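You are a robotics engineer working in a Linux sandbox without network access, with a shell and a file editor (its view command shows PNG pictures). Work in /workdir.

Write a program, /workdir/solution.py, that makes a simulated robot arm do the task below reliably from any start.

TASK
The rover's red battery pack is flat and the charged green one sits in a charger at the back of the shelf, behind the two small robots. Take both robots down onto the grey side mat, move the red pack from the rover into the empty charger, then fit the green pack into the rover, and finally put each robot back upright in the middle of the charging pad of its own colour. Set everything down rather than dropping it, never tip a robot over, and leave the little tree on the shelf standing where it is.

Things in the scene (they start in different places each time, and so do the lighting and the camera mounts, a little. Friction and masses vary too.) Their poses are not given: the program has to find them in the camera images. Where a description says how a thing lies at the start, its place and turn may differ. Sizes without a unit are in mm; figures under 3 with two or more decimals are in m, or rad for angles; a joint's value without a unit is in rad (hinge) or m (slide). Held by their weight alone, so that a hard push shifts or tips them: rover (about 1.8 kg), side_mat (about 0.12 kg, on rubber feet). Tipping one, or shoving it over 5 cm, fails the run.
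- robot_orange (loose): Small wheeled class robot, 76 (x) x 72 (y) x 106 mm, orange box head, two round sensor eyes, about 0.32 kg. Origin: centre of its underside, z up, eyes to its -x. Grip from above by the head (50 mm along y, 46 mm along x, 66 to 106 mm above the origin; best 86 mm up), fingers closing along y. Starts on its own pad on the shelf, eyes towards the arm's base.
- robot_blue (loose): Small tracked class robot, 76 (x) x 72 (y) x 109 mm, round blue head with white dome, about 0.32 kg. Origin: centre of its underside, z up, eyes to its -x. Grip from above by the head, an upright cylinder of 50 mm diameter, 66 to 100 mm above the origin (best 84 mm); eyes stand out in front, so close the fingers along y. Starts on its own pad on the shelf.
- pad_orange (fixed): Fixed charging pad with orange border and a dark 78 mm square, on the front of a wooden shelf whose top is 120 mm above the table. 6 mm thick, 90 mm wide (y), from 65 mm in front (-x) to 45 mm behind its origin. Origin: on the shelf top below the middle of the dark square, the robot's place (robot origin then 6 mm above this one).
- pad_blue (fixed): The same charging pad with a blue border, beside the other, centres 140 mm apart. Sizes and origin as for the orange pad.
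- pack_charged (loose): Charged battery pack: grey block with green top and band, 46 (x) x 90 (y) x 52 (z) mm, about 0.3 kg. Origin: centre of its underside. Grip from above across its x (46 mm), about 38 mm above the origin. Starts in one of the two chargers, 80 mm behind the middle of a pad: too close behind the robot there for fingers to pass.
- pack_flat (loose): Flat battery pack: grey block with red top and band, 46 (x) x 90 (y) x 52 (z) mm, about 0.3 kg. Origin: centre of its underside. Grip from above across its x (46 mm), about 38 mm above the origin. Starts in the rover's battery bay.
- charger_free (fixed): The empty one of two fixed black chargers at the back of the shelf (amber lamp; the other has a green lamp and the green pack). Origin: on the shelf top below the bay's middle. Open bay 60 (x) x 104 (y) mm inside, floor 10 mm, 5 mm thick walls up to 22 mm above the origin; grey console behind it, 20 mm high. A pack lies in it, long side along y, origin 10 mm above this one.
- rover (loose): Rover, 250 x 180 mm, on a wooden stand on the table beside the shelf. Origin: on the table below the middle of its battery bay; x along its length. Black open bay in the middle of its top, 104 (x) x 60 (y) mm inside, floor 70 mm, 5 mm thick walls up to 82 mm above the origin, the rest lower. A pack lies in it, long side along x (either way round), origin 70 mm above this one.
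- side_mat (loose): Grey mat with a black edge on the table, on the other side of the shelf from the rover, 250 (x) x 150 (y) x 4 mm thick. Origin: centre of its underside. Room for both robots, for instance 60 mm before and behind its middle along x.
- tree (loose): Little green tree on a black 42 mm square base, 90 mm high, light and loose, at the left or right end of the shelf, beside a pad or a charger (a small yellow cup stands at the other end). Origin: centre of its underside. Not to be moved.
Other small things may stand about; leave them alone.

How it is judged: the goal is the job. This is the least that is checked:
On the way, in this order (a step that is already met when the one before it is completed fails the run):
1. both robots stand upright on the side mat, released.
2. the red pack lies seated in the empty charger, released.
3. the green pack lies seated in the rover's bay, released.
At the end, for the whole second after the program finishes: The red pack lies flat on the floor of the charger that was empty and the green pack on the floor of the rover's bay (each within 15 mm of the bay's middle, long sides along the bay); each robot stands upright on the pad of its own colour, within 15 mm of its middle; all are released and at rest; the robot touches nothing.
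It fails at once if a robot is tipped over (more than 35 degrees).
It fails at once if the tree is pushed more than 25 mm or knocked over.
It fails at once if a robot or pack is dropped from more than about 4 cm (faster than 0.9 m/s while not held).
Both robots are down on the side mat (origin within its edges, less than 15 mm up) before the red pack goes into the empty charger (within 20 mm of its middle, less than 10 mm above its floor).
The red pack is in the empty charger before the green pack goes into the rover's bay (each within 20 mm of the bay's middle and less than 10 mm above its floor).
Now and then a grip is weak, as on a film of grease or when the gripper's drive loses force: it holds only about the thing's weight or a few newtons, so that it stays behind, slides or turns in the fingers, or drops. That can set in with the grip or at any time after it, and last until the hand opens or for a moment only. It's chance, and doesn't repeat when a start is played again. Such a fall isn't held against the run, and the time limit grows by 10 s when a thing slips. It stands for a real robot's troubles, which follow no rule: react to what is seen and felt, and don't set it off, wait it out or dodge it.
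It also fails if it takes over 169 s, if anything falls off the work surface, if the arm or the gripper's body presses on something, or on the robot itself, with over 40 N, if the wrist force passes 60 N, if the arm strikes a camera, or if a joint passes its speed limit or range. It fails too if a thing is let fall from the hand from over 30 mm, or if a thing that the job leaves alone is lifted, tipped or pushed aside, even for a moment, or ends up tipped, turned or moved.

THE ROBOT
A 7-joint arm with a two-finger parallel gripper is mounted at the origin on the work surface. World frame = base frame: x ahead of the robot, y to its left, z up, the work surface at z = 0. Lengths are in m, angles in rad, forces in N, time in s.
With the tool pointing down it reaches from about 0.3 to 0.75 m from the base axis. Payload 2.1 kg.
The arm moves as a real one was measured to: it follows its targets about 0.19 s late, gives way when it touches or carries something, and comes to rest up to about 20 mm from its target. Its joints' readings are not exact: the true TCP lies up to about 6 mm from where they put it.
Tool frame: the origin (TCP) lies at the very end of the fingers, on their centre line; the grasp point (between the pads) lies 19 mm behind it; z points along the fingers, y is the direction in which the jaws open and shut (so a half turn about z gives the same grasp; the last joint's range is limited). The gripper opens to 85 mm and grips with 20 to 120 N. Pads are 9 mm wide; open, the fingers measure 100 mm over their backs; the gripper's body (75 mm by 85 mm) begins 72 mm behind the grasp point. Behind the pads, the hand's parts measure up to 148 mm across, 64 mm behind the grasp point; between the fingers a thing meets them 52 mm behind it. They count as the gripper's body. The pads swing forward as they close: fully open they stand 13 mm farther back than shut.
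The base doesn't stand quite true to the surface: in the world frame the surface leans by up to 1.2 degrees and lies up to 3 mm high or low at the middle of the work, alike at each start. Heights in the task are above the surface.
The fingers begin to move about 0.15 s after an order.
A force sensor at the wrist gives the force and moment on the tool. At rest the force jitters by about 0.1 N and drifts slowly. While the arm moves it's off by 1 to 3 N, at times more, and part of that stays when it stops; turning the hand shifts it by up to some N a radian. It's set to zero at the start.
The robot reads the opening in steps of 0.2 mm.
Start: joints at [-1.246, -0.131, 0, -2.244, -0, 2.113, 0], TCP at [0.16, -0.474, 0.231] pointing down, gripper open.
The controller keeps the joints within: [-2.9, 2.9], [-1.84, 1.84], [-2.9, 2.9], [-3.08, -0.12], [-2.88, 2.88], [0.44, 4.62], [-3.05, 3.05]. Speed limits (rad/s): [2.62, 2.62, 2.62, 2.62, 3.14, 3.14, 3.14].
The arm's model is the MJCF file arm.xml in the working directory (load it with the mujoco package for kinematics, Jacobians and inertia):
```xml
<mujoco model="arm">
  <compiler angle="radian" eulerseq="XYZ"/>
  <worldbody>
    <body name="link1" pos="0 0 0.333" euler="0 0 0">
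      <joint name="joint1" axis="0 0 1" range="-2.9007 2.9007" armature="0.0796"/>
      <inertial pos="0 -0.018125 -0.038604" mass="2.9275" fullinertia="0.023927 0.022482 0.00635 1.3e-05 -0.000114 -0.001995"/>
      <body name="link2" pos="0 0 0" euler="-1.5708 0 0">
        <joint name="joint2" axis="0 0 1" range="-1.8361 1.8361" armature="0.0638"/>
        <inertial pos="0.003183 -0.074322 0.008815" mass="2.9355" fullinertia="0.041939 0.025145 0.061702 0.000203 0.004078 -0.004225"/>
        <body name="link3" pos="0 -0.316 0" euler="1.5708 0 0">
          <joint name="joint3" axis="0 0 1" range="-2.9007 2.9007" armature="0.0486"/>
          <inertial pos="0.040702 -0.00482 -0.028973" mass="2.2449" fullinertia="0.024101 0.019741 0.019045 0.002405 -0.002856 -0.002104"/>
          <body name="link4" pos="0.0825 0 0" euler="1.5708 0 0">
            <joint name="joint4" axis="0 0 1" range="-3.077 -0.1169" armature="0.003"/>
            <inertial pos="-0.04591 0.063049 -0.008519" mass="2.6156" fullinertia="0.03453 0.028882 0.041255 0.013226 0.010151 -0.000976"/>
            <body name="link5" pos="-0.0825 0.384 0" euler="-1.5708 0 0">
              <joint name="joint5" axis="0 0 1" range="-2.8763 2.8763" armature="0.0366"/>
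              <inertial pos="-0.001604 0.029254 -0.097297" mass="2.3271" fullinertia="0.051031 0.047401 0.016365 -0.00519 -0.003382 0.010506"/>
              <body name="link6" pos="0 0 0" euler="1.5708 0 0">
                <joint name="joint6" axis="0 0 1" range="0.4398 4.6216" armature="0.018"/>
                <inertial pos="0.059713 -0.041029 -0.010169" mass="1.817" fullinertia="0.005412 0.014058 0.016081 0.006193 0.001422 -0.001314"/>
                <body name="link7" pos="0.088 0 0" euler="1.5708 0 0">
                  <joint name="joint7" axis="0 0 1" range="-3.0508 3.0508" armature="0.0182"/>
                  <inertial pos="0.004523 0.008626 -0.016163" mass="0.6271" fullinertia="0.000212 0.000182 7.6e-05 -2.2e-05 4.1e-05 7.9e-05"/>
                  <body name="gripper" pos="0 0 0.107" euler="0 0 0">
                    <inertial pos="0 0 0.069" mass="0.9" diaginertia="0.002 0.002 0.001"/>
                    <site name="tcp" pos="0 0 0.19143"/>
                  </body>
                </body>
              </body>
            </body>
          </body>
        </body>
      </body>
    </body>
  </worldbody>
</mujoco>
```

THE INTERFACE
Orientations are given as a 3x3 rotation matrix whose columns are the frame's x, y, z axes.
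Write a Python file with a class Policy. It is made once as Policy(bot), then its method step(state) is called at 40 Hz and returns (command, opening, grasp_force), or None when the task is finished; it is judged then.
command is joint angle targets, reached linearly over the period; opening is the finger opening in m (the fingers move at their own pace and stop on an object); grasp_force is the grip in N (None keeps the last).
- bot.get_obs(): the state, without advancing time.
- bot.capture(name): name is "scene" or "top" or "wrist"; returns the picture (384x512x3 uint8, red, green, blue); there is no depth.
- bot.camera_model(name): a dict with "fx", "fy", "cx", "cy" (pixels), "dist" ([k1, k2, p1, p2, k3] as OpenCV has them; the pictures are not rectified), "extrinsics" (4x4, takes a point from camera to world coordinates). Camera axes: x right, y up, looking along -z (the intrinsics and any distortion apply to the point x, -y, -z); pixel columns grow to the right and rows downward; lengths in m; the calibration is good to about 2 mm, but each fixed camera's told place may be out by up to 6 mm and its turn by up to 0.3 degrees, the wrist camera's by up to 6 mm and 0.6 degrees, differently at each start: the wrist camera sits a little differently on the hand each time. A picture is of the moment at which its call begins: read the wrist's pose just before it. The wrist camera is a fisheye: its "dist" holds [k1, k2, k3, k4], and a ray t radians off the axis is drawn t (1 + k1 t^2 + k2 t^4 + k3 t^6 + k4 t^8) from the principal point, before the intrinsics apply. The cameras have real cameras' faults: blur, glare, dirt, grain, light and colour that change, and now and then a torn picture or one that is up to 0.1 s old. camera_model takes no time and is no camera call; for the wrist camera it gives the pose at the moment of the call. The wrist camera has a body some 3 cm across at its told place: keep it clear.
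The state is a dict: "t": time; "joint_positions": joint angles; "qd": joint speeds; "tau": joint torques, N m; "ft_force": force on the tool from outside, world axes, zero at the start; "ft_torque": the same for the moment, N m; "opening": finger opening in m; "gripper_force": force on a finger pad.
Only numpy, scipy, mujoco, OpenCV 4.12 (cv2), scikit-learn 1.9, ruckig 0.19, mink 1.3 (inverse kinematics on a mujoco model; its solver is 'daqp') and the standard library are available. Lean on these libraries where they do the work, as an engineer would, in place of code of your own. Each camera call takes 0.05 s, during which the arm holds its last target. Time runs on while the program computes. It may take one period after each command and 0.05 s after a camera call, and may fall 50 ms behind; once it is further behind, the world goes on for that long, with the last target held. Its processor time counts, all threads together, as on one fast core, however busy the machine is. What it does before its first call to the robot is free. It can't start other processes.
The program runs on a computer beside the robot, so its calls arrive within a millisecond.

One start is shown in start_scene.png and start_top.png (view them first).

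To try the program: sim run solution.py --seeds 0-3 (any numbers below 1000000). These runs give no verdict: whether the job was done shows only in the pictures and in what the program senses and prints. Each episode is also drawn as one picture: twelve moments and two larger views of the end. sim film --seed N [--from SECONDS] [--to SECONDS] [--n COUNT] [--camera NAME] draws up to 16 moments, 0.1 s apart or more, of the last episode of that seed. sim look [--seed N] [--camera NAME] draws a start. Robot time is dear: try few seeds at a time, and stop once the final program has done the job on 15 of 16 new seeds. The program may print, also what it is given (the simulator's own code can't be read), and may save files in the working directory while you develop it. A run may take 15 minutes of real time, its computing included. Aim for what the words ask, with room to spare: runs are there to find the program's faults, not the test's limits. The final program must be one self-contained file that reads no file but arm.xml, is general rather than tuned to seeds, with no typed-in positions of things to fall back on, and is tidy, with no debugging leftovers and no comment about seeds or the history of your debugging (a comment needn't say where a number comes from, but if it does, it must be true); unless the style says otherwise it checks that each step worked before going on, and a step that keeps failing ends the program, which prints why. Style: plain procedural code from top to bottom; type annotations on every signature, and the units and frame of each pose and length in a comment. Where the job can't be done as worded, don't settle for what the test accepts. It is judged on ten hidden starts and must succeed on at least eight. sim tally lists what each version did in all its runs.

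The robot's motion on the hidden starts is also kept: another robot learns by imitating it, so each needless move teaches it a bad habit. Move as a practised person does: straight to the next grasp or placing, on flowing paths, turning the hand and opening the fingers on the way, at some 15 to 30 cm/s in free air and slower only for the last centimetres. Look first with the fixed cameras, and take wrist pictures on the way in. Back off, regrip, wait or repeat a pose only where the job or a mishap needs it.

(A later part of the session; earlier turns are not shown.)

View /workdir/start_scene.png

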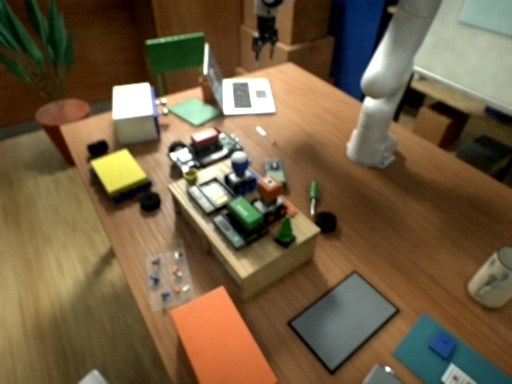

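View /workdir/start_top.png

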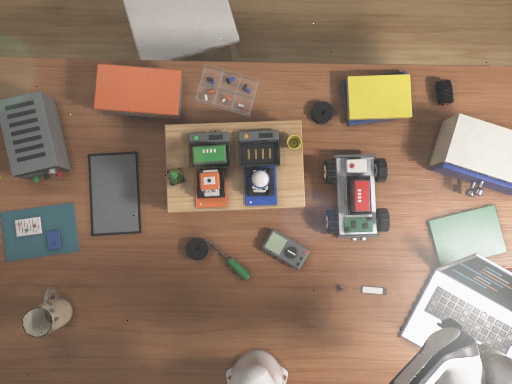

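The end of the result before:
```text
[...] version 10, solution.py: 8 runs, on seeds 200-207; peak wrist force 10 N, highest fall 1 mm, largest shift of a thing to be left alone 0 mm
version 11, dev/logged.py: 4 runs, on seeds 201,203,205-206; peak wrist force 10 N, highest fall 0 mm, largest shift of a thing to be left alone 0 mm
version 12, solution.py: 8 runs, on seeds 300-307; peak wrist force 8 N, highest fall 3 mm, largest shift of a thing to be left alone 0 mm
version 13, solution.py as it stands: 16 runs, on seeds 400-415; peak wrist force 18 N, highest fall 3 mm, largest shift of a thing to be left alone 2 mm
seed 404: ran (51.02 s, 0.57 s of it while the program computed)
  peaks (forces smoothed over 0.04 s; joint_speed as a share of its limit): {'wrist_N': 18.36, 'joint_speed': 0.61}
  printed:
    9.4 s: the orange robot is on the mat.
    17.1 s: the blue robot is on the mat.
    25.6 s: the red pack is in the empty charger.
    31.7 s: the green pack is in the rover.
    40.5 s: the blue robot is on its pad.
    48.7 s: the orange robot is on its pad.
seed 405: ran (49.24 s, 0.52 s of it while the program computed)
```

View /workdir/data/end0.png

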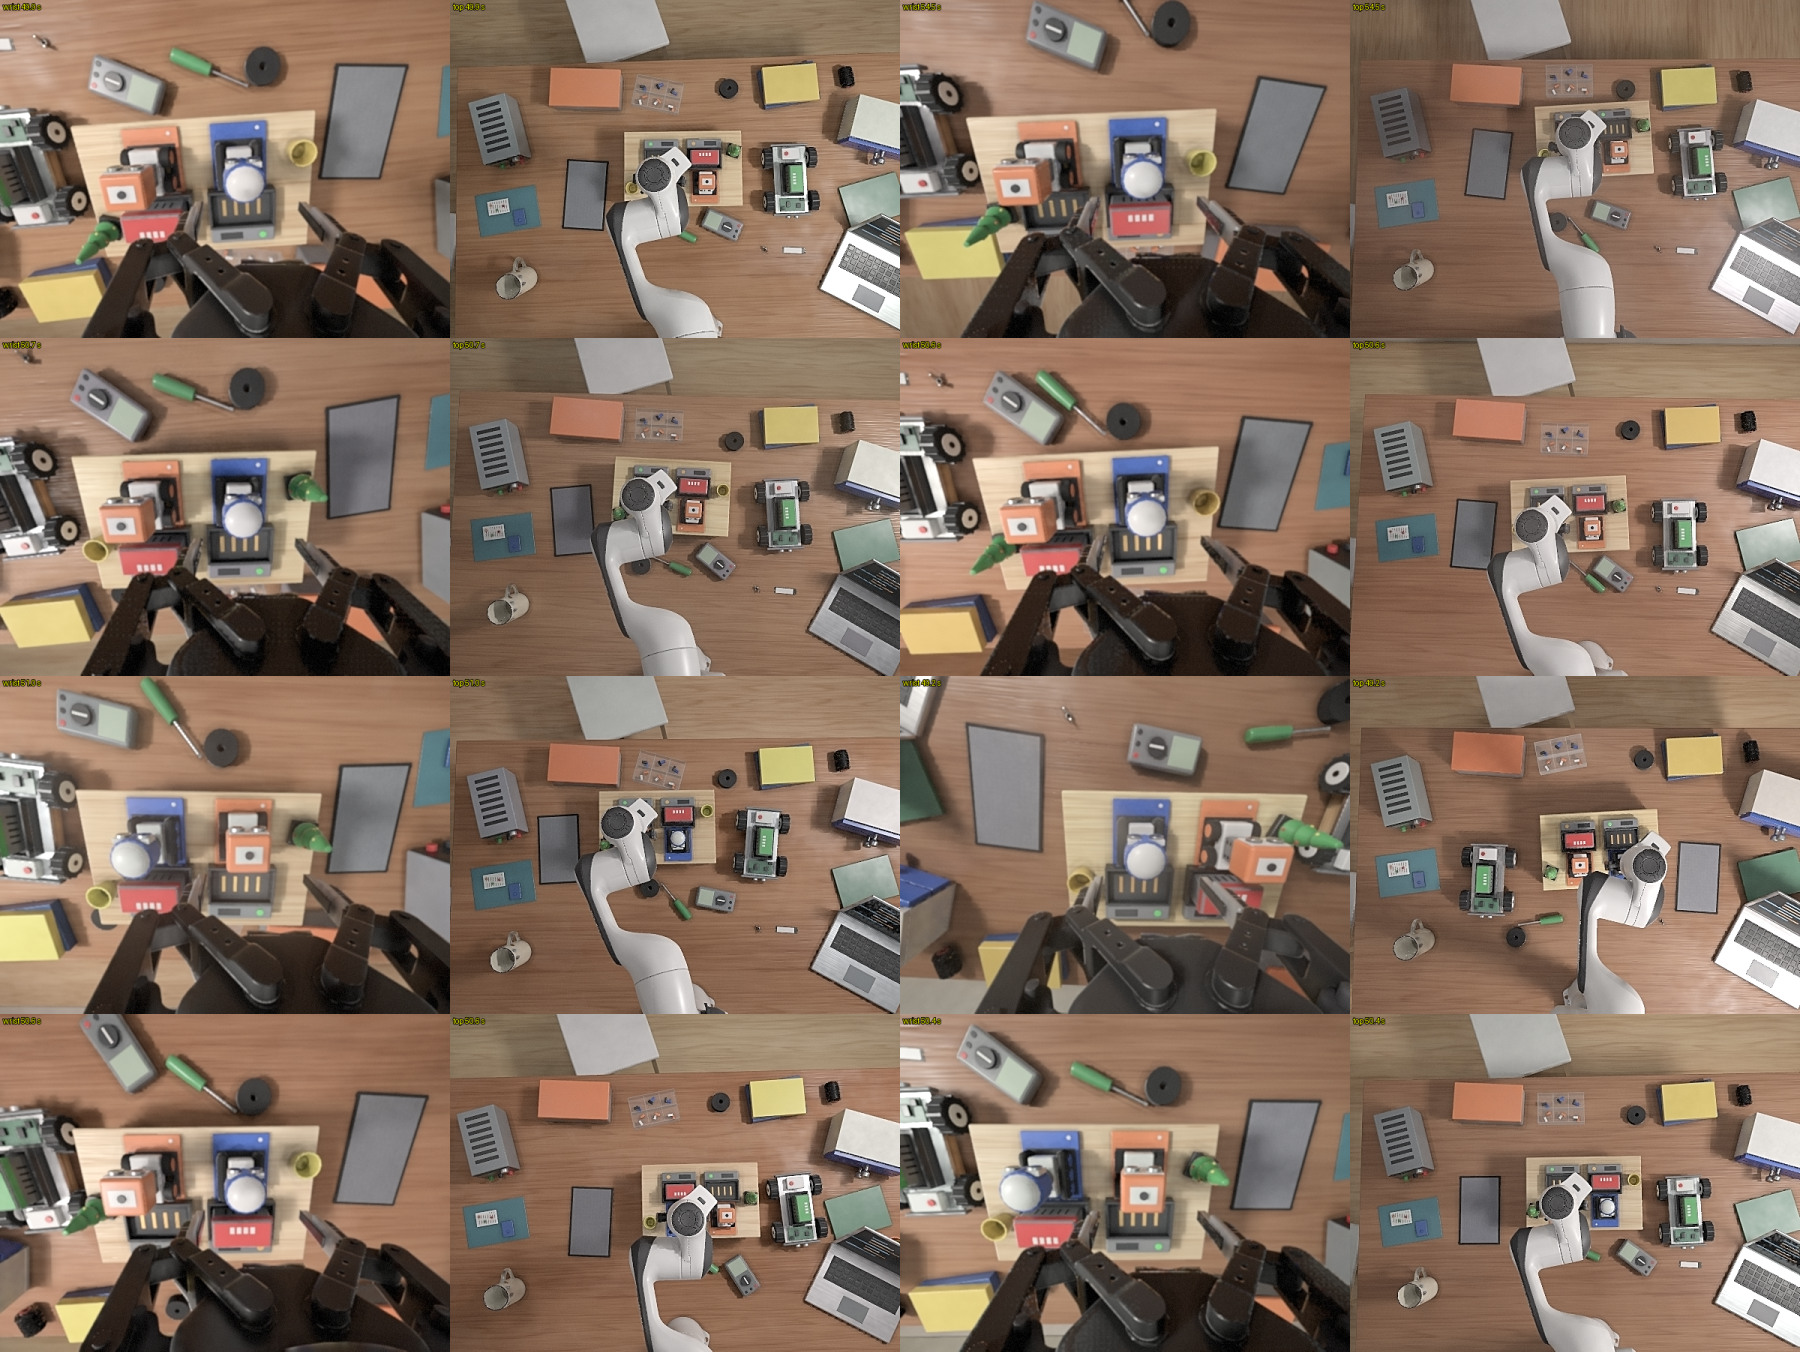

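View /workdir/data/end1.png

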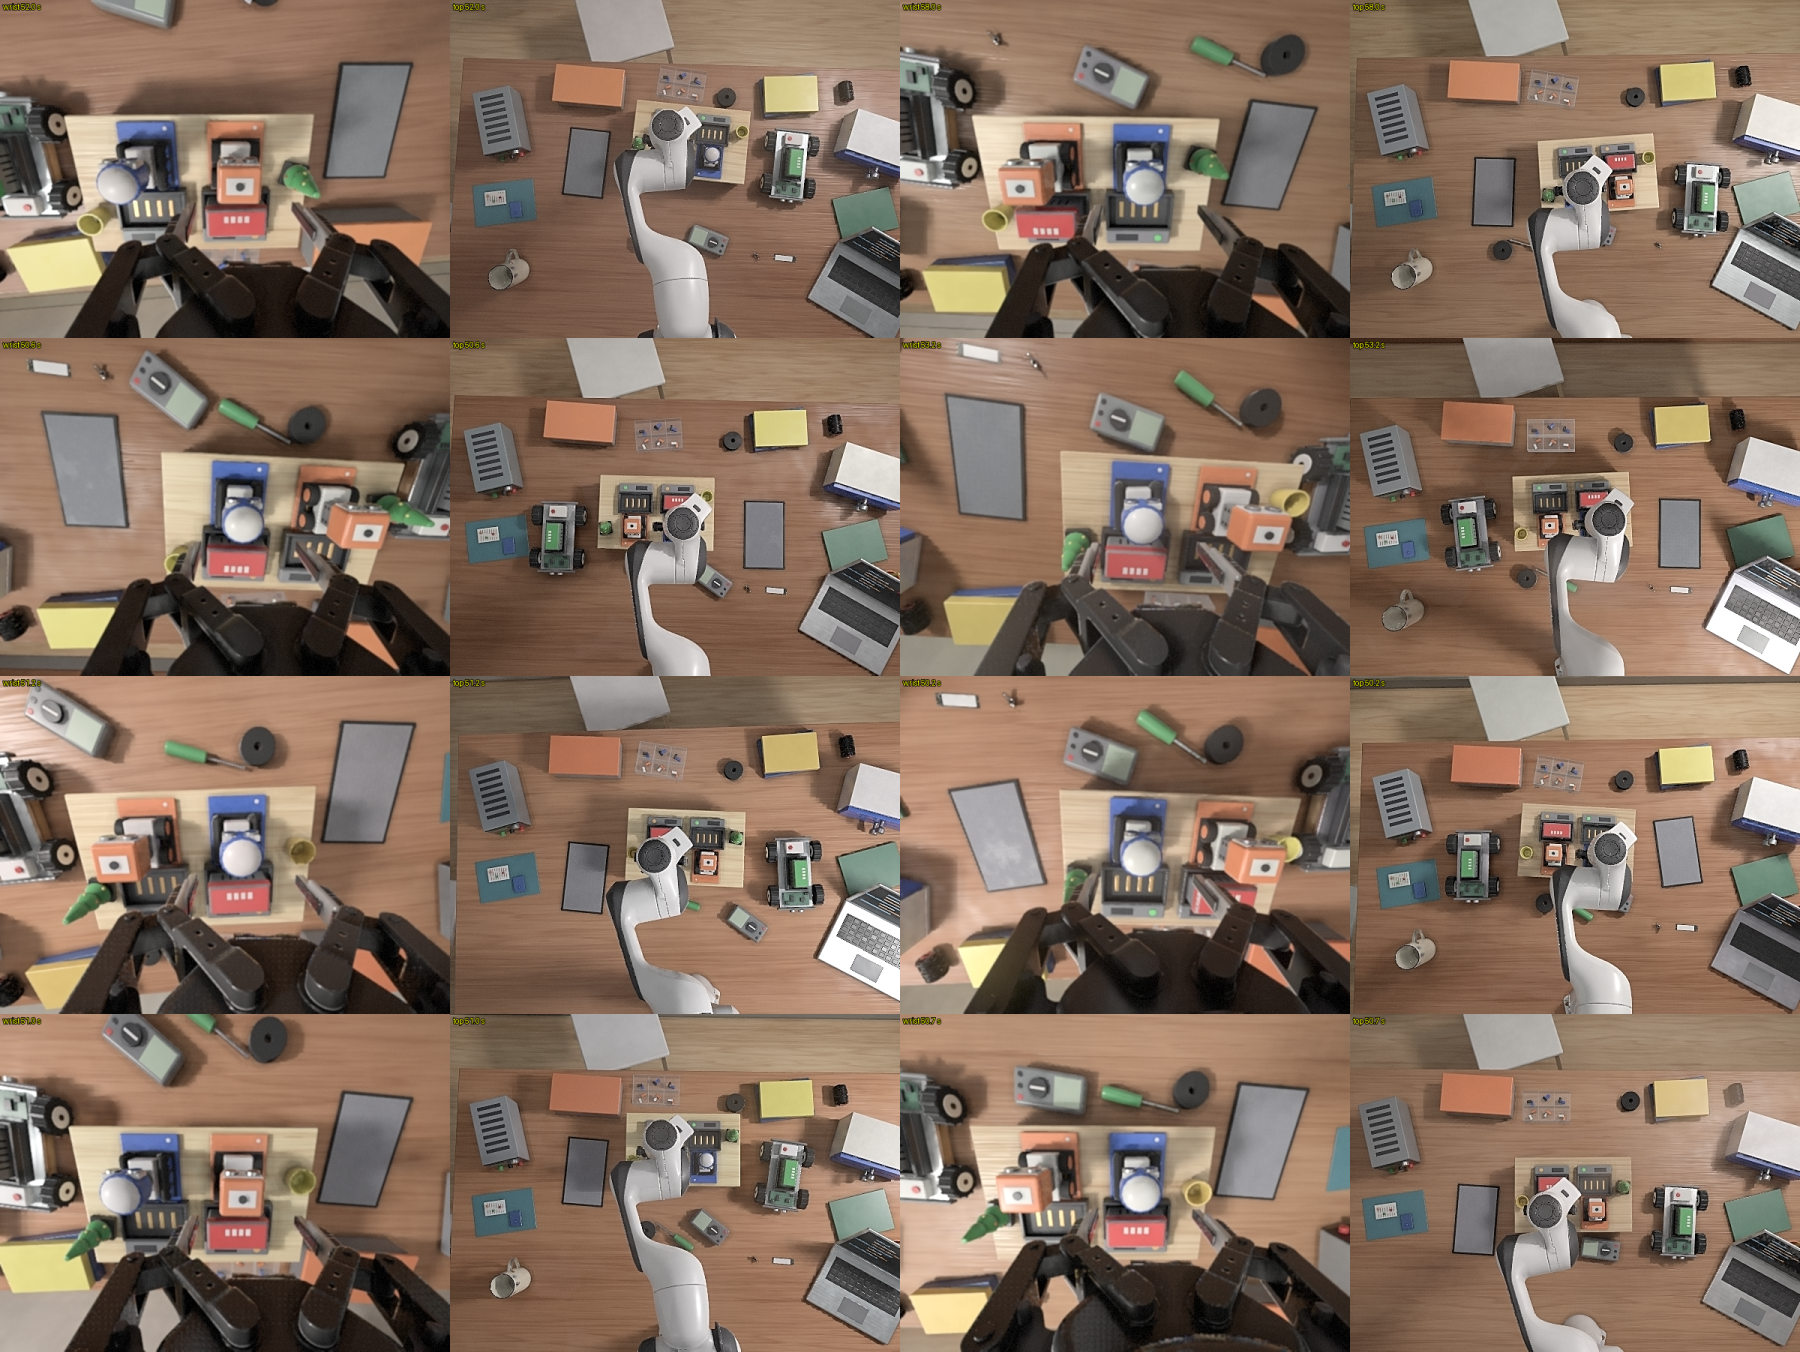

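```bash
cd /workdir; sim film --seed 404 --from 26.5 --to 32.5 --n 16 --camera wrist; sim film --seed 404 --from 3 --to 10.5 --n 16 --camera wrist; ls -t pics | head -3
```

```text
picture: /workdir/pics/part_3_404.png
picture: /workdir/pics/part_4_404.png
part_4_404.png
part_3_404.png
film_114_415.png
```

View /workdir/pics/part_3_404.png

View /workdir/pics/part_4_404.png

```bash
cd /workdir; sim tally | tail -30; ls -t pics | head -30
```

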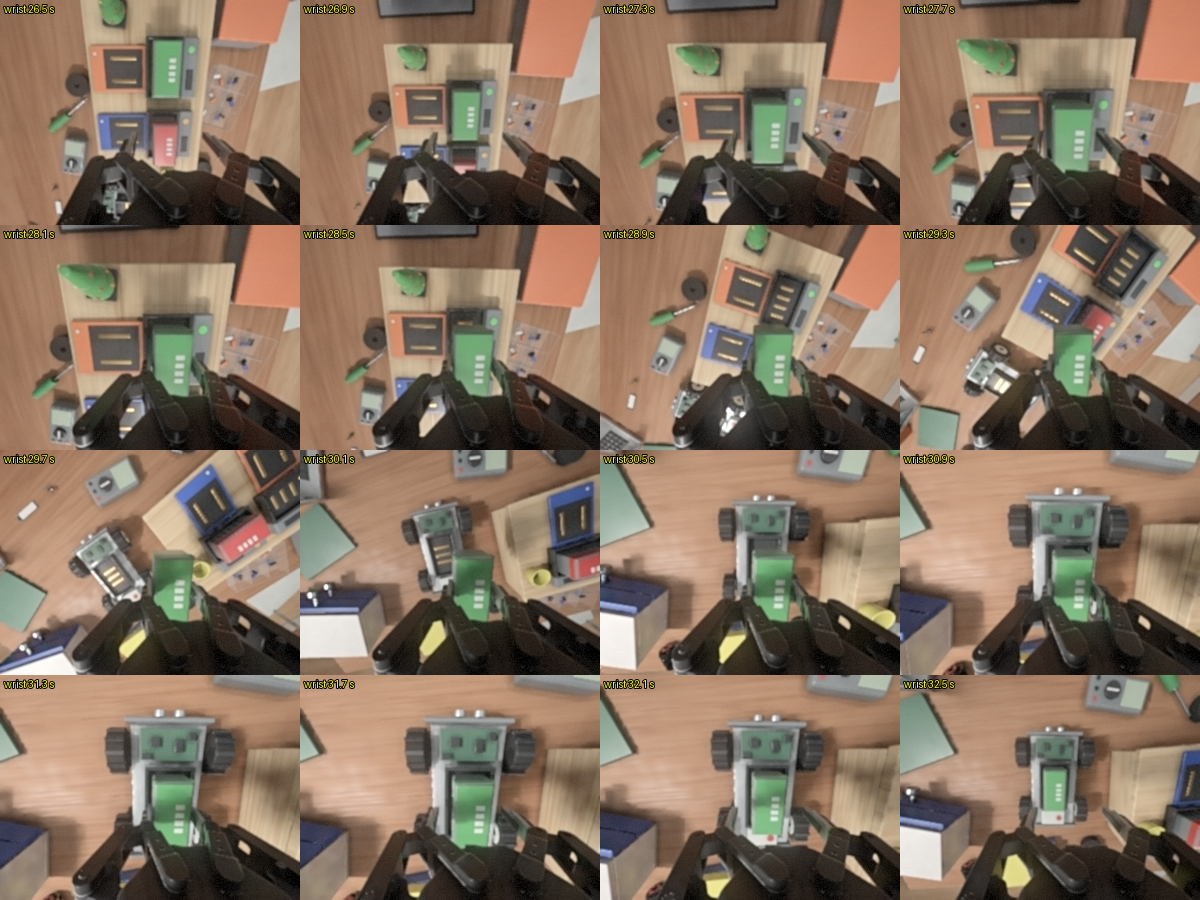

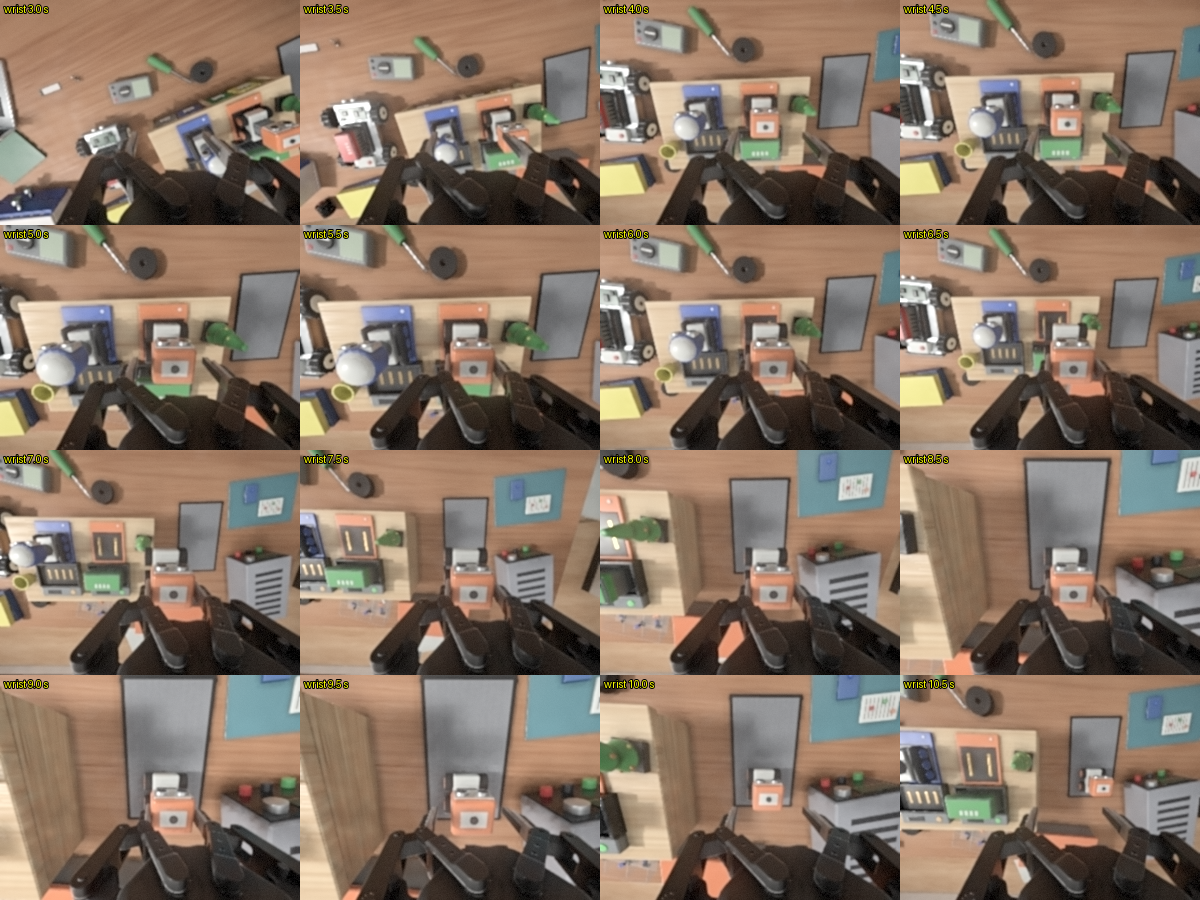

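```text
versions 1-1: 2 runs
version 2, dev/cap.py: 14 runs, on seeds 2-15; peak wrist force 0 N, highest fall 0 mm, largest shift of a thing to be left alone 0 mm
version 3, dev/survey.py: 1 runs, on seeds 1; peak wrist force 1 N, highest fall 0 mm, largest shift of a thing to be left alone 0 mm
version 4, dev/logged.py: 1 runs, on seeds 1; peak wrist force 14 N, highest fall 1 mm, largest shift of a thing to be left alone 0 mm
version 5, dev/logged.py: 4 runs, on seeds 1-4; peak wrist force 8 N, highest fall 0 mm, largest shift of a thing to be left alone 0 mm
version 6, dev/logged.py: 4 runs, on seeds 2-5; peak wrist force 8 N, highest fall 0 mm, largest shift of a thing to be left alone 0 mm
version 7, dev/logged.py: 8 runs, on seeds 6-13; peak wrist force 9 N, highest fall 18 mm, largest shift of a thing to be left alone 0 mm
version 8, dev/cap.py: 40 runs, on seeds 100-139; peak wrist force 0 N, highest fall 0 mm, largest shift of a thing to be left alone 0 mm
version 9, dev/logged.py: 4 runs, on seeds 6-9; peak wrist force 16 N, highest fall 77 mm, largest shift of a thing to be left alone 0 mm
version 10, solution.py: 8 runs, on seeds 200-207; peak wrist force 10 N, highest fall 1 mm, largest shift of a thing to be left alone 0 mm
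version 11, dev/logged.py: 4 runs, on seeds 201,203,205-206; peak wrist force 10 N, highest fall 0 mm, largest shift of a thing to be left alone 0 mm
version 12, solution.py: 8 runs, on seeds 300-307; peak wrist force 8 N, highest fall 3 mm, largest shift of a thing to be left alone 0 mm
version 13, solution.py as it stands: 16 runs, on seeds 400-415; peak wrist force 18 N, highest fall 3 mm, largest shift of a thing to be left alone 2 mm
part_4_404.png
part_3_404.png
film_114_415.png
film_114_414.png
film_114_413.png
film_114_412.png
film_114_411.png
film_114_410.png
film_114_409.png
film_114_408.png
film_106_407.png
film_106_406.png
film_106_405.png
film_106_404.png
film_106_403.png
film_106_402.png
film_106_401.png
film_106_400.png
film_98_307.png
film_98_306.png
film_98_305.png
film_98_304.png
film_98_303.png
film_98_302.png
film_98_301.png
film_98_300.png
film_90_206.png
film_90_205.png
film_90_203.png
film_90_201.png
```

```bash
cd /workdir; sim film --seed 404 --from 8.2 --to 9.8 --n 6 --camera scene; sim film --seed 404 --from 0 --to 50 --n 4 --camera top; sim look --seed 404 --camera top; sim look --seed 404 --camera scene; ls -t pics | head -5
```

```bash
cd /workdir; cat solution.py | sed -n 1,620p
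```

```bash
cd /workdir; cat solution.py | sed -n 621,1260p
```

```text
picture: /workdir/pics/part_5_404.png
picture: /workdir/pics/part_6_404.png
picture: /workdir/pics/look_3.png
picture: /workdir/pics/look_4.png
look_4.png
look_3.png
part_6_404.png
part_5_404.png
part_4_404.png
```

```text
"""Swap the rover's battery pack.

Units are m, rad, s and N unless a comment says otherwise. A pose is a 4x4 matrix that takes
points from the named thing's frame to the world frame (the arm's base), unless a comment names
another frame. A hand pose is (x, y, z, yaw) of the TCP in the world frame, fingers pointing down.
"""
from collections import deque
from collections.abc import Callable, Generator
from dataclasses import dataclass, field
from typing import Any

import cv2
import mink
import mujoco
import numpy as np
import ruckig
from scipy.spatial.transform import Rotation

cv2.setNumThreads(1)

Array = np.ndarray
Command = tuple[Array, float, float]  # joint targets (rad), finger opening (m), grip (N)
Steps = Generator[Command, None, Any]  # a piece of the job: yields one command per period
MM = 0.001


class JobFailed(Exception):
    """A step could not be done; the message says why."""


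# ---------------------------------------------------------------- geometry

def make_pose(x: float, y: float, z: float, yaw: float = 0.0) -> Array:
    """An upright pose at (x, y, z) m, turned by yaw rad, in the frame of the numbers given."""
    c, s = np.cos(yaw), np.sin(yaw)
    return np.array([[c, -s, 0, x], [s, c, 0, y], [0, 0, 1, z], [0, 0, 0, 1.0]])


def tool_pose(hand: Array) -> Array:
    """The tool frame's pose for a hand pose."""
    return make_pose(*hand) @ np.diag([1.0, -1.0, -1.0, 1.0])


def yaw_of(pose: Array) -> float:
    """Heading (rad) of the pose's x axis."""
    return float(np.arctan2(pose[1, 0], pose[0, 0]))


def upright(pose: Array) -> Array:
    """The pose without its tilt."""
    return make_pose(*pose[:3, 3], yaw_of(pose))


def tilt_of(pose: Array) -> float:
    """Angle (rad) between the pose's z axis and that of the frame it is given in."""
    return float(np.arccos(np.clip(pose[2, 2], -1, 1)))


def nearest_turn(yaw: float, near: float, period: float) -> float:
    """The angle closest to near that equals yaw up to whole periods (all rad)."""
    return yaw + period * round((near - yaw) / period)


def transform(pose: Array, points: Array) -> Array:
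    """Points (m) taken from the pose's own frame to the frame it is given in."""
    return points @ pose[:3, :3].T + pose[:3, 3]


def nudge(pose: Array, step: Array) -> Array:
    """The pose shifted by step[:3] m and turned in place by step[3:] rad, along world axes."""
    moved = pose.copy()
    moved[:3, 3] += step[:3]
    moved[:3, :3] = Rotation.from_rotvec(step[3:]).as_matrix() @ pose[:3, :3]
    return moved


# ---------------------------------------------------------------- what things look like
# A thing is recognised by its edges: one row per sample, in the thing's own frame. The columns
# are the point (m), the edge's direction (inside to the left, seen from above), the colour that
# the inside has more of than the outside, and the height (m) of the wall below the edge.
# The builders take mm. Sizes that the task does not give were measured in wrist pictures.

POINT, ALONG, COLOUR, WALL = slice(0, 3), slice(3, 6), slice(6, 9), 9
LIGHT = np.array([0.33, 0.34, 0.33])  # colours are weights on red, green, blue
DARK = -LIGHT
RED = np.array([0.7, -1.0, 0.3])
GREEN = np.array([-0.6, 1.0, -0.4])
BLUE = np.array([-0.6, -0.2, 0.8])
ORANGE = np.array([0.8, -0.4, -0.4])
GOLD = np.array([0.7, 0.3, -0.5])
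STEEL = np.array([-0.1, 0.4, 0.7])


def line(start: tuple, end: tuple, colour: Array, wall: float = 0.0, gap: float = 7.0) -> Array:
    """Edge samples about gap apart from start to end (mm, thing's frame)."""
    a, b = np.array(start, float), np.array(end, float)
    length = np.linalg.norm(b - a)
    count = max(1, round(length / gap))
    return np.array([[*(a + (b - a) * (i + 1) / (count + 1)) * MM, *(b - a) / length, *colour,
                      wall * MM] for i in range(count)])


def rectangle(x: tuple, y: tuple, z: float, colour: Array, wall: float = 0.0, gap: float = 7.0,
              sides: str = "frbl") -> Array:
    """The front (-x), right (-y), back and left edges of a level rectangle (mm, thing's frame)."""
    corners = [(x[0], y[1], z), (x[0], y[0], z), (x[1], y[0], z), (x[1], y[1], z)]
    return np.vstack([line(corners[i], corners[(i + 1) % 4], colour, wall, gap)
                      for i, side in enumerate("frbl") if side in sides])


def circle(x: float, y: float, z: float, radius: float, colour: Array, count: int) -> Array:
    """The rim of a level disc (mm, thing's frame)."""
    return np.array([[(x + radius * np.cos(a)) * MM, (y + radius * np.sin(a)) * MM, z * MM,
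                      -np.sin(a), np.cos(a), 0, *colour, 0]
                     for a in np.linspace(0, 2 * np.pi, count, endpoint=False)])


def pack_edges(colour: Array) -> Array:
    """A pack's coloured top and its four white bars. Here its x axis runs along its length."""
    bars = [rectangle((x - 3.5, x + 3.5), (2.6, 13.5), 52, -colour) for x in (-15, -5, 5, 15)]
    return np.vstack([rectangle((-42.5, 42.5), (-20.2, 20.2), 52, colour, gap=4), *bars])


def orange_robot_edges() -> Array:
    """The orange head, with the white plate and the black button on top of it."""
    return np.vstack([rectangle((-10.7, 10.7), (-15.3, 15.3), 106.5, -ORANGE, gap=3),
                      rectangle((-22.5, 22.5), (-24.5, 24.5), 103, ORANGE, 35, 6, "rbl"),
                      circle(0, 0, 108.5, 5.1, DARK, 10)])


def blue_robot_edges() -> Array:
    """The white dome, the blue rim around it, and the two ends of the white body below."""
    return np.vstack([circle(0, 0, 101, 22, LIGHT - 0.5 * BLUE, 32),
                      circle(0, 0, 100, 24.6, BLUE, 16),
                      rectangle((-32, 32), (-17, 17), 42, LIGHT, gap=2.5, sides="fb")])


def shelf_edges(orange_side: int, free_side: int) -> Array:
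    """The shelf with its pads and chargers; a side is +1 for left (+y) and -1 for right.

    The shelf's origin is on its top, midway between the pads; x points to the chargers.
    """
    edges = [rectangle((-75, 173), (-195, 195), 0, LIGHT, gap=30)]
    for side in (1, -1):
        y = 70 * side
        colour = ORANGE if side == orange_side else BLUE
        edges += [rectangle((-65, 45), (y - 45, y + 45), 6, colour, 6, 10, "frl"),
                  rectangle((-39, 39), (y - 39, y + 39), 6, -colour, 0, 14, "frl"),
                  circle(-56, y + 30, 6.5, 3.5, LIGHT, 4),
                  rectangle((45, 115), (y - 57, y + 57), 22, DARK, 22, 10, "rl"),
                  rectangle((115, 143), (y - 56, y + 56), 20, -GOLD, 20, 12, "rbl"),
                  rectangle((123, 137), (y - 39.5, y), 20, DARK, gap=12),
                  circle(130, y + 35.4, 21, 6, GOLD if side == free_side else GREEN, 6)]
        edges += [rectangle((64.5, 95.5), (y + bar - 3.3, y + bar + 3.3), 10.5, GOLD, gap=11)
                  for bar in (-30, -10, 10, 30)]
        edges += [rectangle((-26, 26), (y + bar - 3.5, y + bar + 3.5), 6.5, GOLD, gap=14)
                  for bar in (-22, 22)]
    return np.vstack(edges)


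def rover_edges() -> Array:
    """The rover's bay and deck, its circuit board, and its white box with the red button."""
    return np.vstack([rectangle((-57, 57), (-35, 35), 82, DARK),
                      rectangle((-105, 105), (-57.5, 57.5), 44, STEEL, gap=14, sides="rl"),
                      rectangle((-109.4, -63.8), (-43, 43), 55, GREEN),
                      rectangle((-95.5, -75.5), (9.3, 21.5), 59.5, -GREEN, 4.5),
                      rectangle((70, 110), (-30.5, 30.5), 67, LIGHT, sides="rbl"),
                      circle(89, 15.5, 70, 6.8, RED, 8)])


def mat_edges() -> Array:
    """The mat against the table, and its grey field against its black border."""
    return np.vstack([rectangle((-125, 125), (-75, 75), 4, -GOLD, gap=16),
                      rectangle((-119, 119), (-69, 69), 4, LIGHT, gap=16)])


def finger_edges() -> Array:
    """The outline of the open fingers against the table, from the wrist camera (tool frame)."""
    outlines = [[(-16.5, 17.2, -104.5), (-16.5, 31.7, -87.5)],
                [(-13, 36.2, -83.2), (-13, 44.2, -73.8)],
                [(4, 42.7, -56), (4, 42.7, -14)],
                [(-4, 42.7, -14), (-4, 48.8, -14), (-4, 48.8, -24)]]
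    outlines += [[(-13, y + 5.7 * np.sin(a), z + 5.7 * np.cos(a)) for a in np.linspace(-1, 1.2, 7)]
                 for y, z in ((49.3, -77.2), (67.3, -83.0))]
    outlines += [[(x, -y, z) for x, y, z in reversed(outline)] for outline in outlines]
    return np.vstack([line(start, end, -GOLD + 0.3 * DARK, gap=2.5) for outline in outlines
                      for start, end in zip(outline, outline[1:])])


def boxes(*corners: tuple) -> Array:
    """Boxes (m) from rows of (x0, y0, z0, x1, y1, z1) in mm, all in a thing's own frame."""
    return np.array(corners, float).reshape(-1, 2, 3) * MM


@dataclass(eq=False)
class Thing:
    """Something in the scene, and where it is believed to be."""
    name: str
    edges: Array
    solids: Array  # boxes that hide what is behind them: (low, high) corners, m, own frame
    pose: Array = field(default_factory=np.eye(4).copy)
    support: "Thing | None" = None  # what it stands on, if that is known
    grip_height: float = 0.0  # m above its origin; the jaws close along its y axis
    grip_width: float = 0.0  # m
    height: float = 0.0  # m, from its underside to its top
    symmetry: float = 2 * np.pi  # rad; a turn about z after which it fits its place again
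    core: Array = field(default_factory=boxes)  # boxes as above that hide its own far edges
    colour: Array = field(default_factory=LIGHT.copy)  # what its top has most of
    lean: float = 0.0  # rad, the tilt to allow for when fitting it


def make_robot(name: str, edges: Array, colour: Array, grip_height: float) -> Thing:
    """A small robot, gripped by the head grip_height m above its underside."""
    solids = boxes((-38, -36, 0, 38, 36, 45), (-30, -26, 45, 26, 26, 107))
    return Thing(name, edges, solids, grip_height=grip_height, grip_width=0.050, height=0.109,
                 core=boxes((-22, -22, 66, 22, 22, 98)), colour=colour, lean=0.006)


def make_pack(name: str, colour: Array) -> Thing:
    """A battery pack with a top of that colour."""
    return Thing(name, pack_edges(colour), boxes((-46, -24, 0, 46, 24, 52)), grip_height=0.038,
                 grip_width=0.046, height=0.052, symmetry=np.pi, colour=colour, lean=0.04)


# ---------------------------------------------------------------- finding things in pictures

Solid = tuple[Array, Array]  # a pose, and boxes (m) in that pose's frame
LOWEST_FREE_ROW = 325  # the wrist picture shows only the gripper's body below this pixel row
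FAINT_EDGE = 1.5  # grey levels per pixel; a slope below this counts for little


@dataclass
class View:
    """A picture, ready for fitting."""
    image: Array  # smoothed, red, green, blue
    slopes: Array  # per pixel: the slopes of red, green, blue along the row, then down the column
    lens: dict[str, Any]
    camera: Array  # the camera's pose
    rows: int  # pixel rows that show the scene


def make_view(picture: Array, lens: dict[str, Any], camera: Array, rows: int = 384,
              blur: float = 0.8) -> View:
    """Smooth a picture by blur pixels and take its slopes; camera is the camera's pose."""
    image = cv2.GaussianBlur(picture.astype(np.float32), (0, 0), blur)
    slopes = cv2.merge([cv2.Sobel(image, cv2.CV_32F, dx, 1 - dx, scale=1 / 8) for dx in (1, 0)])
    return View(image, slopes, lens, camera, rows)


def project(view: View, points: Array) -> Array:
    """Pixel (column, row) of world points (m), for an array of any shape."""
    local = ((points - view.camera[:3, 3]) @ view.camera[:3, :3]).astype(np.float32)
    depth = np.maximum(-local[..., 2], 0.01)
    x, y = local[..., 0] / depth, -local[..., 1] / depth
    radius = np.sqrt(x * x + y * y) + 1e-9
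    k = [float(value) for value in view.lens["dist"]]
    if len(k) == 4:
        angle = np.arctan(radius)
        a2 = angle * angle
        scale = angle / radius * (1 + a2 * (k[0] + a2 * (k[1] + a2 * (k[2] + a2 * k[3]))))
        x, y = x * scale, y * scale
    else:
        r2 = radius * radius
        scale = 1 + r2 * (k[0] + r2 * (k[1] + r2 * k[4]))
        x, y = (x * scale + 2 * k[2] * x * y + k[3] * (r2 + 2 * x * x),
                y * scale + 2 * k[3] * x * y + k[2] * (r2 + 2 * y * y))
    lens = view.lens
    return np.stack([lens["fx"] * x + lens["cx"], lens["fy"] * y + lens["cy"]], -1).astype("f")


def sample(image: Array, pixels: Array) -> Array:
    """The image's values at a two-dimensional array of pixels; zero outside the picture."""
    return cv2.remap(image, pixels.astype(np.float32), None, cv2.INTER_LINEAR)


def inward_normals(view: View, points: Array, along: Array) -> Array:
    """Unit vectors in the picture, across edges at world points (m) and towards their inside."""
    step = project(view, points + along * MM) - project(view, points - along * MM)
    step /= np.linalg.norm(step, axis=-1, keepdims=True) + 1e-9
    return np.stack([step[..., 1], -step[..., 0]], -1)


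def visible_edges(view: View, edges: Array, pose: Array, solids: list[Solid]) -> Array:
    """The edges that the camera can see; one whose wall faces the camera moves to its foot."""
    edges = edges.copy()
    eye = transform(np.linalg.inv(pose), view.camera[:3, 3])
    outward = np.cross(edges[:, ALONG], [0, 0, 1])
    edges[:, 2] -= edges[:, WALL] * (np.sum(outward * (eye - edges[:, POINT]), 1) > 0)
    points = transform(pose, edges[:, POINT])
    pixels = project(view, points)
    seen = np.all((pixels > 4) & (pixels < [view.image.shape[1] - 5, view.rows - 5]), 1)
    for frame, corners in solids:
        inverse = np.linalg.inv(frame)
        start = transform(inverse, points)
        ray = transform(inverse, view.camera[:3, 3]) - start + 1e-9
        cuts = (corners[:, :, None] - start) / ray
        enter, leave = cuts.min(1).max(-1), cuts.max(1).min(-1)
        seen &= ~np.any((enter < leave) & (leave > 0.01), 0)
    return edges[seen]


def agreement(view: View, edges: Array, poses: Array) -> Array:
    """For each pose, how well (up to 1) the picture's slopes agree with the edges."""
    turns = poses[:, :3, :3].transpose(0, 2, 1)
    points = edges[:, POINT] @ turns + poses[:, None, :3, 3]
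    normals = inward_normals(view, points, edges[:, ALONG] @ turns)
    slopes = sample(view.slopes, project(view, points)).reshape(*points.shape[:2], 2, 3)
    slopes = np.einsum("pnac,nc->pna", slopes, edges[:, COLOUR].astype(np.float32))
    size = np.hypot(slopes[..., 0], slopes[..., 1]) + FAINT_EDGE
    return np.mean(np.sum(slopes * normals, -1) / size, 1)


def pose_grid(pose: Array, reach: tuple, step: float, turns: Array) -> Array:
    """Copies of a pose shifted by up to reach (m, world x and y) and turned by turns (rad)."""
    x, y = (step * np.arange(-round(r / step), round(r / step) + 1) for r in reach)
    x, y, turn = (grid.ravel() for grid in np.meshgrid(x, y, np.arange(len(turns))))
    poses = np.tile(pose, (len(x), 1, 1))
    poses[:, :3, :3] = np.array([make_pose(0, 0, 0, t)[:3, :3] @ pose[:3, :3] for t in turns])[turn]
    poses[:, 0, 3] += x
    poses[:, 1, 3] += y
    return poses


def edge_offsets(view: View, pixels: Array, normals: Array, colours: Array,
                 reach: float) -> tuple[Array, Array]:
    """How far (pixels) along its normal each edge is found within reach, and its weight."""
    offsets = np.arange(-reach - 0.75, reach + 0.76, 0.5)
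    profile = sample(view.image, pixels[:, None] + offsets[:, None] * normals[:, None])
    slope = 2 * np.diff(np.einsum("nsc,nc->ns", profile, colours), axis=1)
    middles = offsets[1:-2] + 0.25
    inner = slope[:, 1:-1]
    peaks = (inner >= slope[:, :-2]) & (inner >= slope[:, 2:]) & (inner > 0)
    best = np.argmax(peaks * inner * np.exp(-0.5 * (middles / reach) ** 2), 1)
    rows = np.arange(len(best))
    before, top, after = (slope[rows, best + i] for i in range(3))
    shift = 0.25 * (after - before) / np.maximum(2 * top - before - after, 1e-6)
    weights = peaks[rows, best] * top ** 2 / (top ** 2 + (2 * FAINT_EDGE) ** 2)
    return middles[best] + np.clip(shift, -0.25, 0.25), weights


def refine(view: View, edges: Array, pose: Array, prior: Array, spread: Array) -> Array:
    """Fit the pose to the picture's edges by robust least squares.

    spread holds how far the truth may lie from the prior pose stood upright: three shifts (m)
    and three turns (rad) along world axes.
    """
    prior = upright(prior)
    for reach in (4.0, 2.5, 2.0):
        points = transform(pose, edges[:, POINT])
        pixels = project(view, points)
        normals = inward_normals(view, points, edges[:, ALONG] @ pose[:3, :3].T)
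        offsets, weights = edge_offsets(view, pixels, normals, edges[:, COLOUR], reach)
        shifted = project(view, points + MM * np.eye(3)[:, None]) - pixels
        by_shift = np.sum(shifted * normals, -1).T / MM
        jacobian = np.hstack([by_shift, np.cross(points - pose[:3, 3], by_shift)])
        to_prior = np.r_[prior[:3, 3] - pose[:3, 3],
                         Rotation.from_matrix(prior[:3, :3] @ pose[:3, :3].T).as_rotvec()]
        step = np.zeros(6)
        for _ in range(4):
            trust = weights / (1 + ((offsets - jacobian @ step) / (0.3 * reach)) ** 2)
            step = np.linalg.solve(jacobian.T * trust @ jacobian + np.diag(spread ** -2),
                                   jacobian.T * trust @ offsets + to_prior / spread ** 2)
        pose = nudge(pose, step)
    return pose


def fit(view: View, edges: Array, prior: Array, spread: Array,
        solids: list[Solid]) -> tuple[Array, float]:
    """The pose near the prior one that fits the picture best, and its agreement."""
    edges = visible_edges(view, edges, prior, solids)
    if len(edges) < 35:
        return prior, 0.0
    distance = np.linalg.norm(view.camera[:3, 3] - transform(prior, edges[:, POINT].mean(0)))
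    step = min(0.003, 2.5 * distance / view.lens["fx"])
    turns = spread[5] * np.array([-1.2, 0, 1.2]) if spread[5] > 0.03 else np.zeros(1)
    poses = pose_grid(prior, (2.4 * spread[0], 2.4 * spread[1]), step, turns)
    start = poses[np.argmax(agreement(view, edges[::len(edges) // 70 + 1], poses))]
    pose = refine(view, edges, start, prior, spread)
    return pose, float(agreement(view, edges, pose[None])[0])


def search(view: View, edges: Array, poses: Array, spread: Array,
           solids: list[Solid]) -> tuple[Array, float]:
    """Fit from the most promising of many poses; returns the best fit and its agreement."""
    sparse = edges[::len(edges) // 45 + 1]
    scores = np.concatenate([agreement(view, sparse, chunk)
                             for chunk in np.array_split(poses, len(poses) // 2000 + 1)])
    fits = [fit(view, edges, poses[i], spread, solids) for i in np.argsort(-scores)[:6]]
    return fits[np.argmax([score for _, score in fits])]


def most_coloured(view: View, poses: Array, thing: Thing, count: int) -> Array:
    """The count poses at which a ring on the thing's top shows the most of its colour."""
    ring = circle(0, 0, (thing.height - 0.002) / MM, 18, thing.colour, 8)[:, None, POINT]
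    amount = sample(view.image, project(view, poses[:, :3, 3] + ring)).mean(0) @ thing.colour
    return poses[np.argsort(-amount)[:count]]


def turned(poses: Array, turns: Array) -> Array:
    """Each of the poses turned about its own z axis by each of the turns (rad)."""
    return np.concatenate([poses @ make_pose(0, 0, 0, turn) for turn in turns])


# ---------------------------------------------------------------- the scene from above

SHELF_HEIGHT = 0.120  # m above the table
PAD_Y, PAD_TOP = 0.070, 0.006  # m, shelf frame
CHARGER_X, CHARGER_FLOOR = 0.080, 0.010  # m, shelf frame
ROVER_FLOOR = 0.070  # m, rover frame
MAT_SPOT_X, MAT_TOP = 0.060, 0.004  # m, mat frame
FROM_ABOVE = np.array([0.006, 0.006, 0.001, 0.003, 0.003, 0.06])  # spread: m, m, m, rad, rad, rad
GOOD_FIT = 0.35  # agreement from which a thing counts as seen where it must be
SURE_FIT = 0.5  # the same, for a robot or pack that may be elsewhere
ON_THE_SHELF = boxes((-75, 145, 0, 175, 195, 90), (-75, -195, 0, 175, -145, 90),  # tree or cup
                     (45, -127, 0, 143, 127, 22))  # chargers; all in the shelf frame
ROVER_BODY = boxes((-125, -90, 0, 125, 90, 85))  # rover frame
CLUTTER_HEIGHT = 0.05  # m above the table, allowed for the small things lying about


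@dataclass
class Scene:
    """The things of the job. A side is +1 for the shelf's left (+y) and -1 for its right."""
    shelf: Thing
    rover: Thing
    mat: Thing
    orange: Thing
    blue: Thing
    red: Thing
    green: Thing
    orange_side: int
    free_side: int
    mat_side: int


def all_things(scene: Scene) -> list[Thing]:
    """Every thing of the job."""
    return [scene.shelf, scene.rover, scene.mat, scene.orange, scene.blue, scene.red, scene.green]


def accept(thing: Thing, found: tuple[Array, float]) -> None:
    """Take a fitted pose as the thing's own, provided that the fit is good."""
    if found[1] < GOOD_FIT:
        raise JobFailed(f"cannot find the {thing.name} in the top picture")
    thing.pose = found[0]


def find_scene(view: View) -> Scene:
    """Find the packs by colour, the shelf and rover around them, then the robots and the mat."""
    red, green = make_pack("red pack", RED), make_pack("green pack", GREEN)
    # The packs are sought all over the table in front of the arm (m, world).
    for pack, floor in ((red, ROVER_FLOOR), (green, SHELF_HEIGHT + CHARGER_FLOOR)):
        reachable = pose_grid(make_pose(0.53, 0, floor), (0.27, 0.58), 0.005, np.zeros(1))
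        poses = turned(most_coloured(view, reachable, pack, 500),
                       np.radians(np.arange(0, 180, 7.5)))
        pose = search(view, pack.edges, poses, FROM_ABOVE, [])[0]
        accept(pack, search(view, pack.edges, turned(pose[None], [0, np.pi]), FROM_ABOVE, []))
    packs = [(pack.pose, pack.solids) for pack in (red, green)]

    # The green pack lies in one of two chargers, and either pad may be the orange one.
    behind = make_pose(*green.pose[:3, 3], nearest_turn(yaw_of(green.pose) + np.pi / 2, 0, np.pi))
    layouts = {(orange, free): fit(view, shelf_edges(orange, free),
                                   behind @ make_pose(-CHARGER_X, free * PAD_Y, -CHARGER_FLOOR),
                                   FROM_ABOVE * [1, 1, 1, 1, 1, 0.6], packs)
               for orange in (1, -1) for free in (1, -1)}
    orange_side, free_side = list(layouts)[np.argmax([score for _, score in layouts.values()])]
    shelf = Thing("shelf", shelf_edges(orange_side, free_side),
                  boxes((-75, -195, -120, 175, 195, 0)))
    accept(shelf, layouts[orange_side, free_side])

    rover = Thing("rover", rover_edges(), boxes())
    poses = turned((red.pose @ make_pose(0, 0, -ROVER_FLOOR))[None], [0, np.pi])
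    accept(rover, search(view, rover.edges, poses, FROM_ABOVE, packs))

    orange = make_robot("orange robot", orange_robot_edges(), ORANGE, 0.086)
    blue = make_robot("blue robot", blue_robot_edges(), STEEL, 0.084)
    for robot, side in ((orange, orange_side), (blue, -orange_side)):
        on_pad = shelf.pose @ make_pose(0, side * PAD_Y, PAD_TOP)
        accept(robot, fit(view, robot.edges, on_pad, FROM_ABOVE, []))
    orange.support = blue.support = green.support = shelf
    red.support = rover

    mat = Thing("mat", mat_edges(), boxes())
    mat_side = -1 if transform(np.linalg.inv(shelf.pose), rover.pose[:3, 3])[1] > 0 else 1
    # The mat is sought beside the shelf, away from the rover (m, shelf frame; reach in m, world).
    beside = shelf.pose @ make_pose(0, mat_side * 0.38, -SHELF_HEIGHT)
    poses = pose_grid(beside, (0.15, 0.13), 0.007, np.radians(np.arange(-20, 21, 4)))
    accept(mat, search(view, mat.edges, poses, FROM_ABOVE, []))
    return Scene(shelf, rover, mat, orange, blue, red, green, orange_side, free_side, mat_side)


# ---------------------------------------------------------------- driving the arm
# The arm behaves as springs and dampers, in its joints and at its flange, pulling against dry
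# friction. The figures are fitted to its measured motion; those of joint 5 are estimates.

PERIOD = 0.025  # s
DELAY = 0.095  # s from a command until the springs feel it
JOINT_STIFFNESS = np.diag([40.0, 30, 50, 24, 35, 24, 8])  # N m/rad
JOINT_DAMPING = np.diag([5.5, 6.8, 5, 5.4, 3, 2.4, 0.9])  # N m s/rad
FLANGE_STIFFNESS = np.diag([390.0] * 3 + [15.0] * 3)  # N/m, N m/rad
FLANGE_DAMPING = np.diag([35.0] * 3 + [2.0] * 3)  # N s/m, N m s/rad
FRICTION = np.array([0.93, 1.15, 0.75, 0.93, 0.6, 0.69, 0.49])  # N m
SAG = np.array([-0.5, -1.9, 0.35, 1.05, 0, -0.1, 0])  # N m that the springs must hold at rest

CRUISE, CLIMB, CREEP = 0.27, 0.22, 0.03  # m/s: level, vertical, into contact
TURN_RATE = 1.3  # rad/s
OPEN, GRIP_FORCE = 0.085, 60.0  # m, N
FINGER_DELAY = 0.15  # s from an order until the fingers move
GRASP_POINT = 0.019  # m behind the TCP
WEIGHT = 3.0  # N, about that of a robot or a pack

MODEL = mujoco.MjModel.from_xml_path("arm.xml")
READINGS = mink.Configuration(MODEL)
REACH_TASK = mink.FrameTask("tcp", "site", position_cost=1.0, orientation_cost=1.0)
ELBOW_TASK = mink.PostureTask(MODEL, cost=[0, 0, 0.05, 0, 0, 0, 0])
ELBOW_TASK.set_target(np.zeros(7))
JOINT_LIMITS = [mink.ConfigurationLimit(MODEL, min_distance_from_limits=0.1)]


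@dataclass
class Motion:
    """A jerk-limited reference along some axes (m or rad, world)."""
    profile: ruckig.InputParameter  # its present state, target and limits
    trajectory: ruckig.Trajectory
    time: float = 0.0  # s along the trajectory


@dataclass
class Arm:
    """The arm's reference motion, and what it holds and last sensed."""
    bot: Any
    state: dict[str, Any]
    level: Motion  # the hand's x, y and yaw
    vertical: Motion  # the TCP's z
    joints: mink.Configuration  # joint angles of the reference
    history: deque  # recent (time s, joint angles rad) of the reference
    trim: Array  # N m, the integral term
    lens: dict[str, Any]  # of the wrist camera
    mount: Array  # the wrist camera's pose in the tool frame
    calibrated: bool = False  # whether the mount has been checked against the fingers
    pictured: float = 0.0  # s, when the last wrist picture was taken
    opening: float = OPEN  # m, as ordered
    touching: bool = False  # the integral term rests while the hand may be in contact
    held: Thing | None = None
    in_hand: Array = field(default_factory=np.eye(4).copy)  # held thing's pose, tool frame


def sensed_tool(state: dict[str, Any]) -> Array:
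    """The tool's pose according to the joint readings."""
    READINGS.update(state["joint_positions"])
    return READINGS.get_transform_frame_to_world("tcp", "site").as_matrix()


def replan(motion: Motion) -> None:
    """Plan from the present state to the target, in a straight line where that is possible."""
    planner = ruckig.Ruckig(motion.profile.degrees_of_freedom)
    try:
        motion.profile.synchronization = ruckig.Synchronization.Phase
        planner.calculate(motion.profile, motion.trajectory)
    except ruckig.RuckigError:  # it cannot always synchronise very short moves
        motion.profile.synchronization = ruckig.Synchronization.No
        planner.calculate(motion.profile, motion.trajectory)
    motion.time = 0.0


def make_motion(position: list, speed: list, acceleration: list) -> Motion:
    """A motion that rests at position, with limits per axis (m or rad, and s)."""
    profile = ruckig.InputParameter(len(position))
    profile.current_position = profile.target_position = position
    profile.max_velocity, profile.max_acceleration = speed, acceleration
    profile.max_jerk = [5 * limit for limit in acceleration]
    motion = Motion(profile, ruckig.Trajectory(len(position)))
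    replan(motion)
    return motion


def level_motion(hand: Array, speed: float = CRUISE) -> Motion:
    """The level motion, at rest at a hand pose, with a speed limit (m/s) along x and y."""
    acceleration = [0.55, 0.55, 3.0]  # m/s^2, m/s^2, rad/s^2
    return make_motion([hand[0], hand[1], hand[3]], [speed, speed, TURN_RATE], acceleration)


def vertical_motion(z: float) -> Motion:
    """The vertical motion, at rest at z (m, world)."""
    return make_motion([z], [CLIMB], [0.65])  # m, m/s, m/s^2


def steer(motion: Motion, target: list, arrival: float = 0.0) -> None:
    """Head for a target (m or rad, world); with an arrival speed, run on through it."""
    profile, speeds = motion.profile, [arrival] * len(target)
    if profile.target_position != target or profile.target_velocity != speeds:
        profile.target_position, profile.target_velocity = target, speeds
        replan(motion)


def brake(motion: Motion) -> None:
    """Come to rest without turning back."""
    profile = motion.profile
    speed, limit = np.array(profile.current_velocity), np.array(profile.max_acceleration)
    distance = speed * (np.abs(speed) / (2 * limit) + limit / profile.max_jerk)
    steer(motion, list(profile.current_position + distance))


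def time_left(motion: Motion) -> float:
    """Time (s) until the motion reaches its target."""
    return motion.trajectory.duration - motion.time


def head_for(arm: Arm, hand: Array) -> None:
    """Make the level motion run to a hand pose's x, y and yaw."""
    steer(arm.level, [hand[0], hand[1], hand[3]])


def make_arm(bot: Any) -> Arm:
    """Start the reference where the arm stands."""
    state, lens = bot.get_obs(), bot.camera_model("wrist")
    tool, angles = sensed_tool(state), state["joint_positions"]
    return Arm(bot, state, level_motion(np.r_[tool[:3, 3], yaw_of(tool)]),
               vertical_motion(tool[2, 3]), mink.Configuration(MODEL, angles),
               deque([(state["t"] - PERIOD, angles)], maxlen=10), SAG.copy(), lens,
               np.linalg.inv(tool) @ lens["extrinsics"])
```

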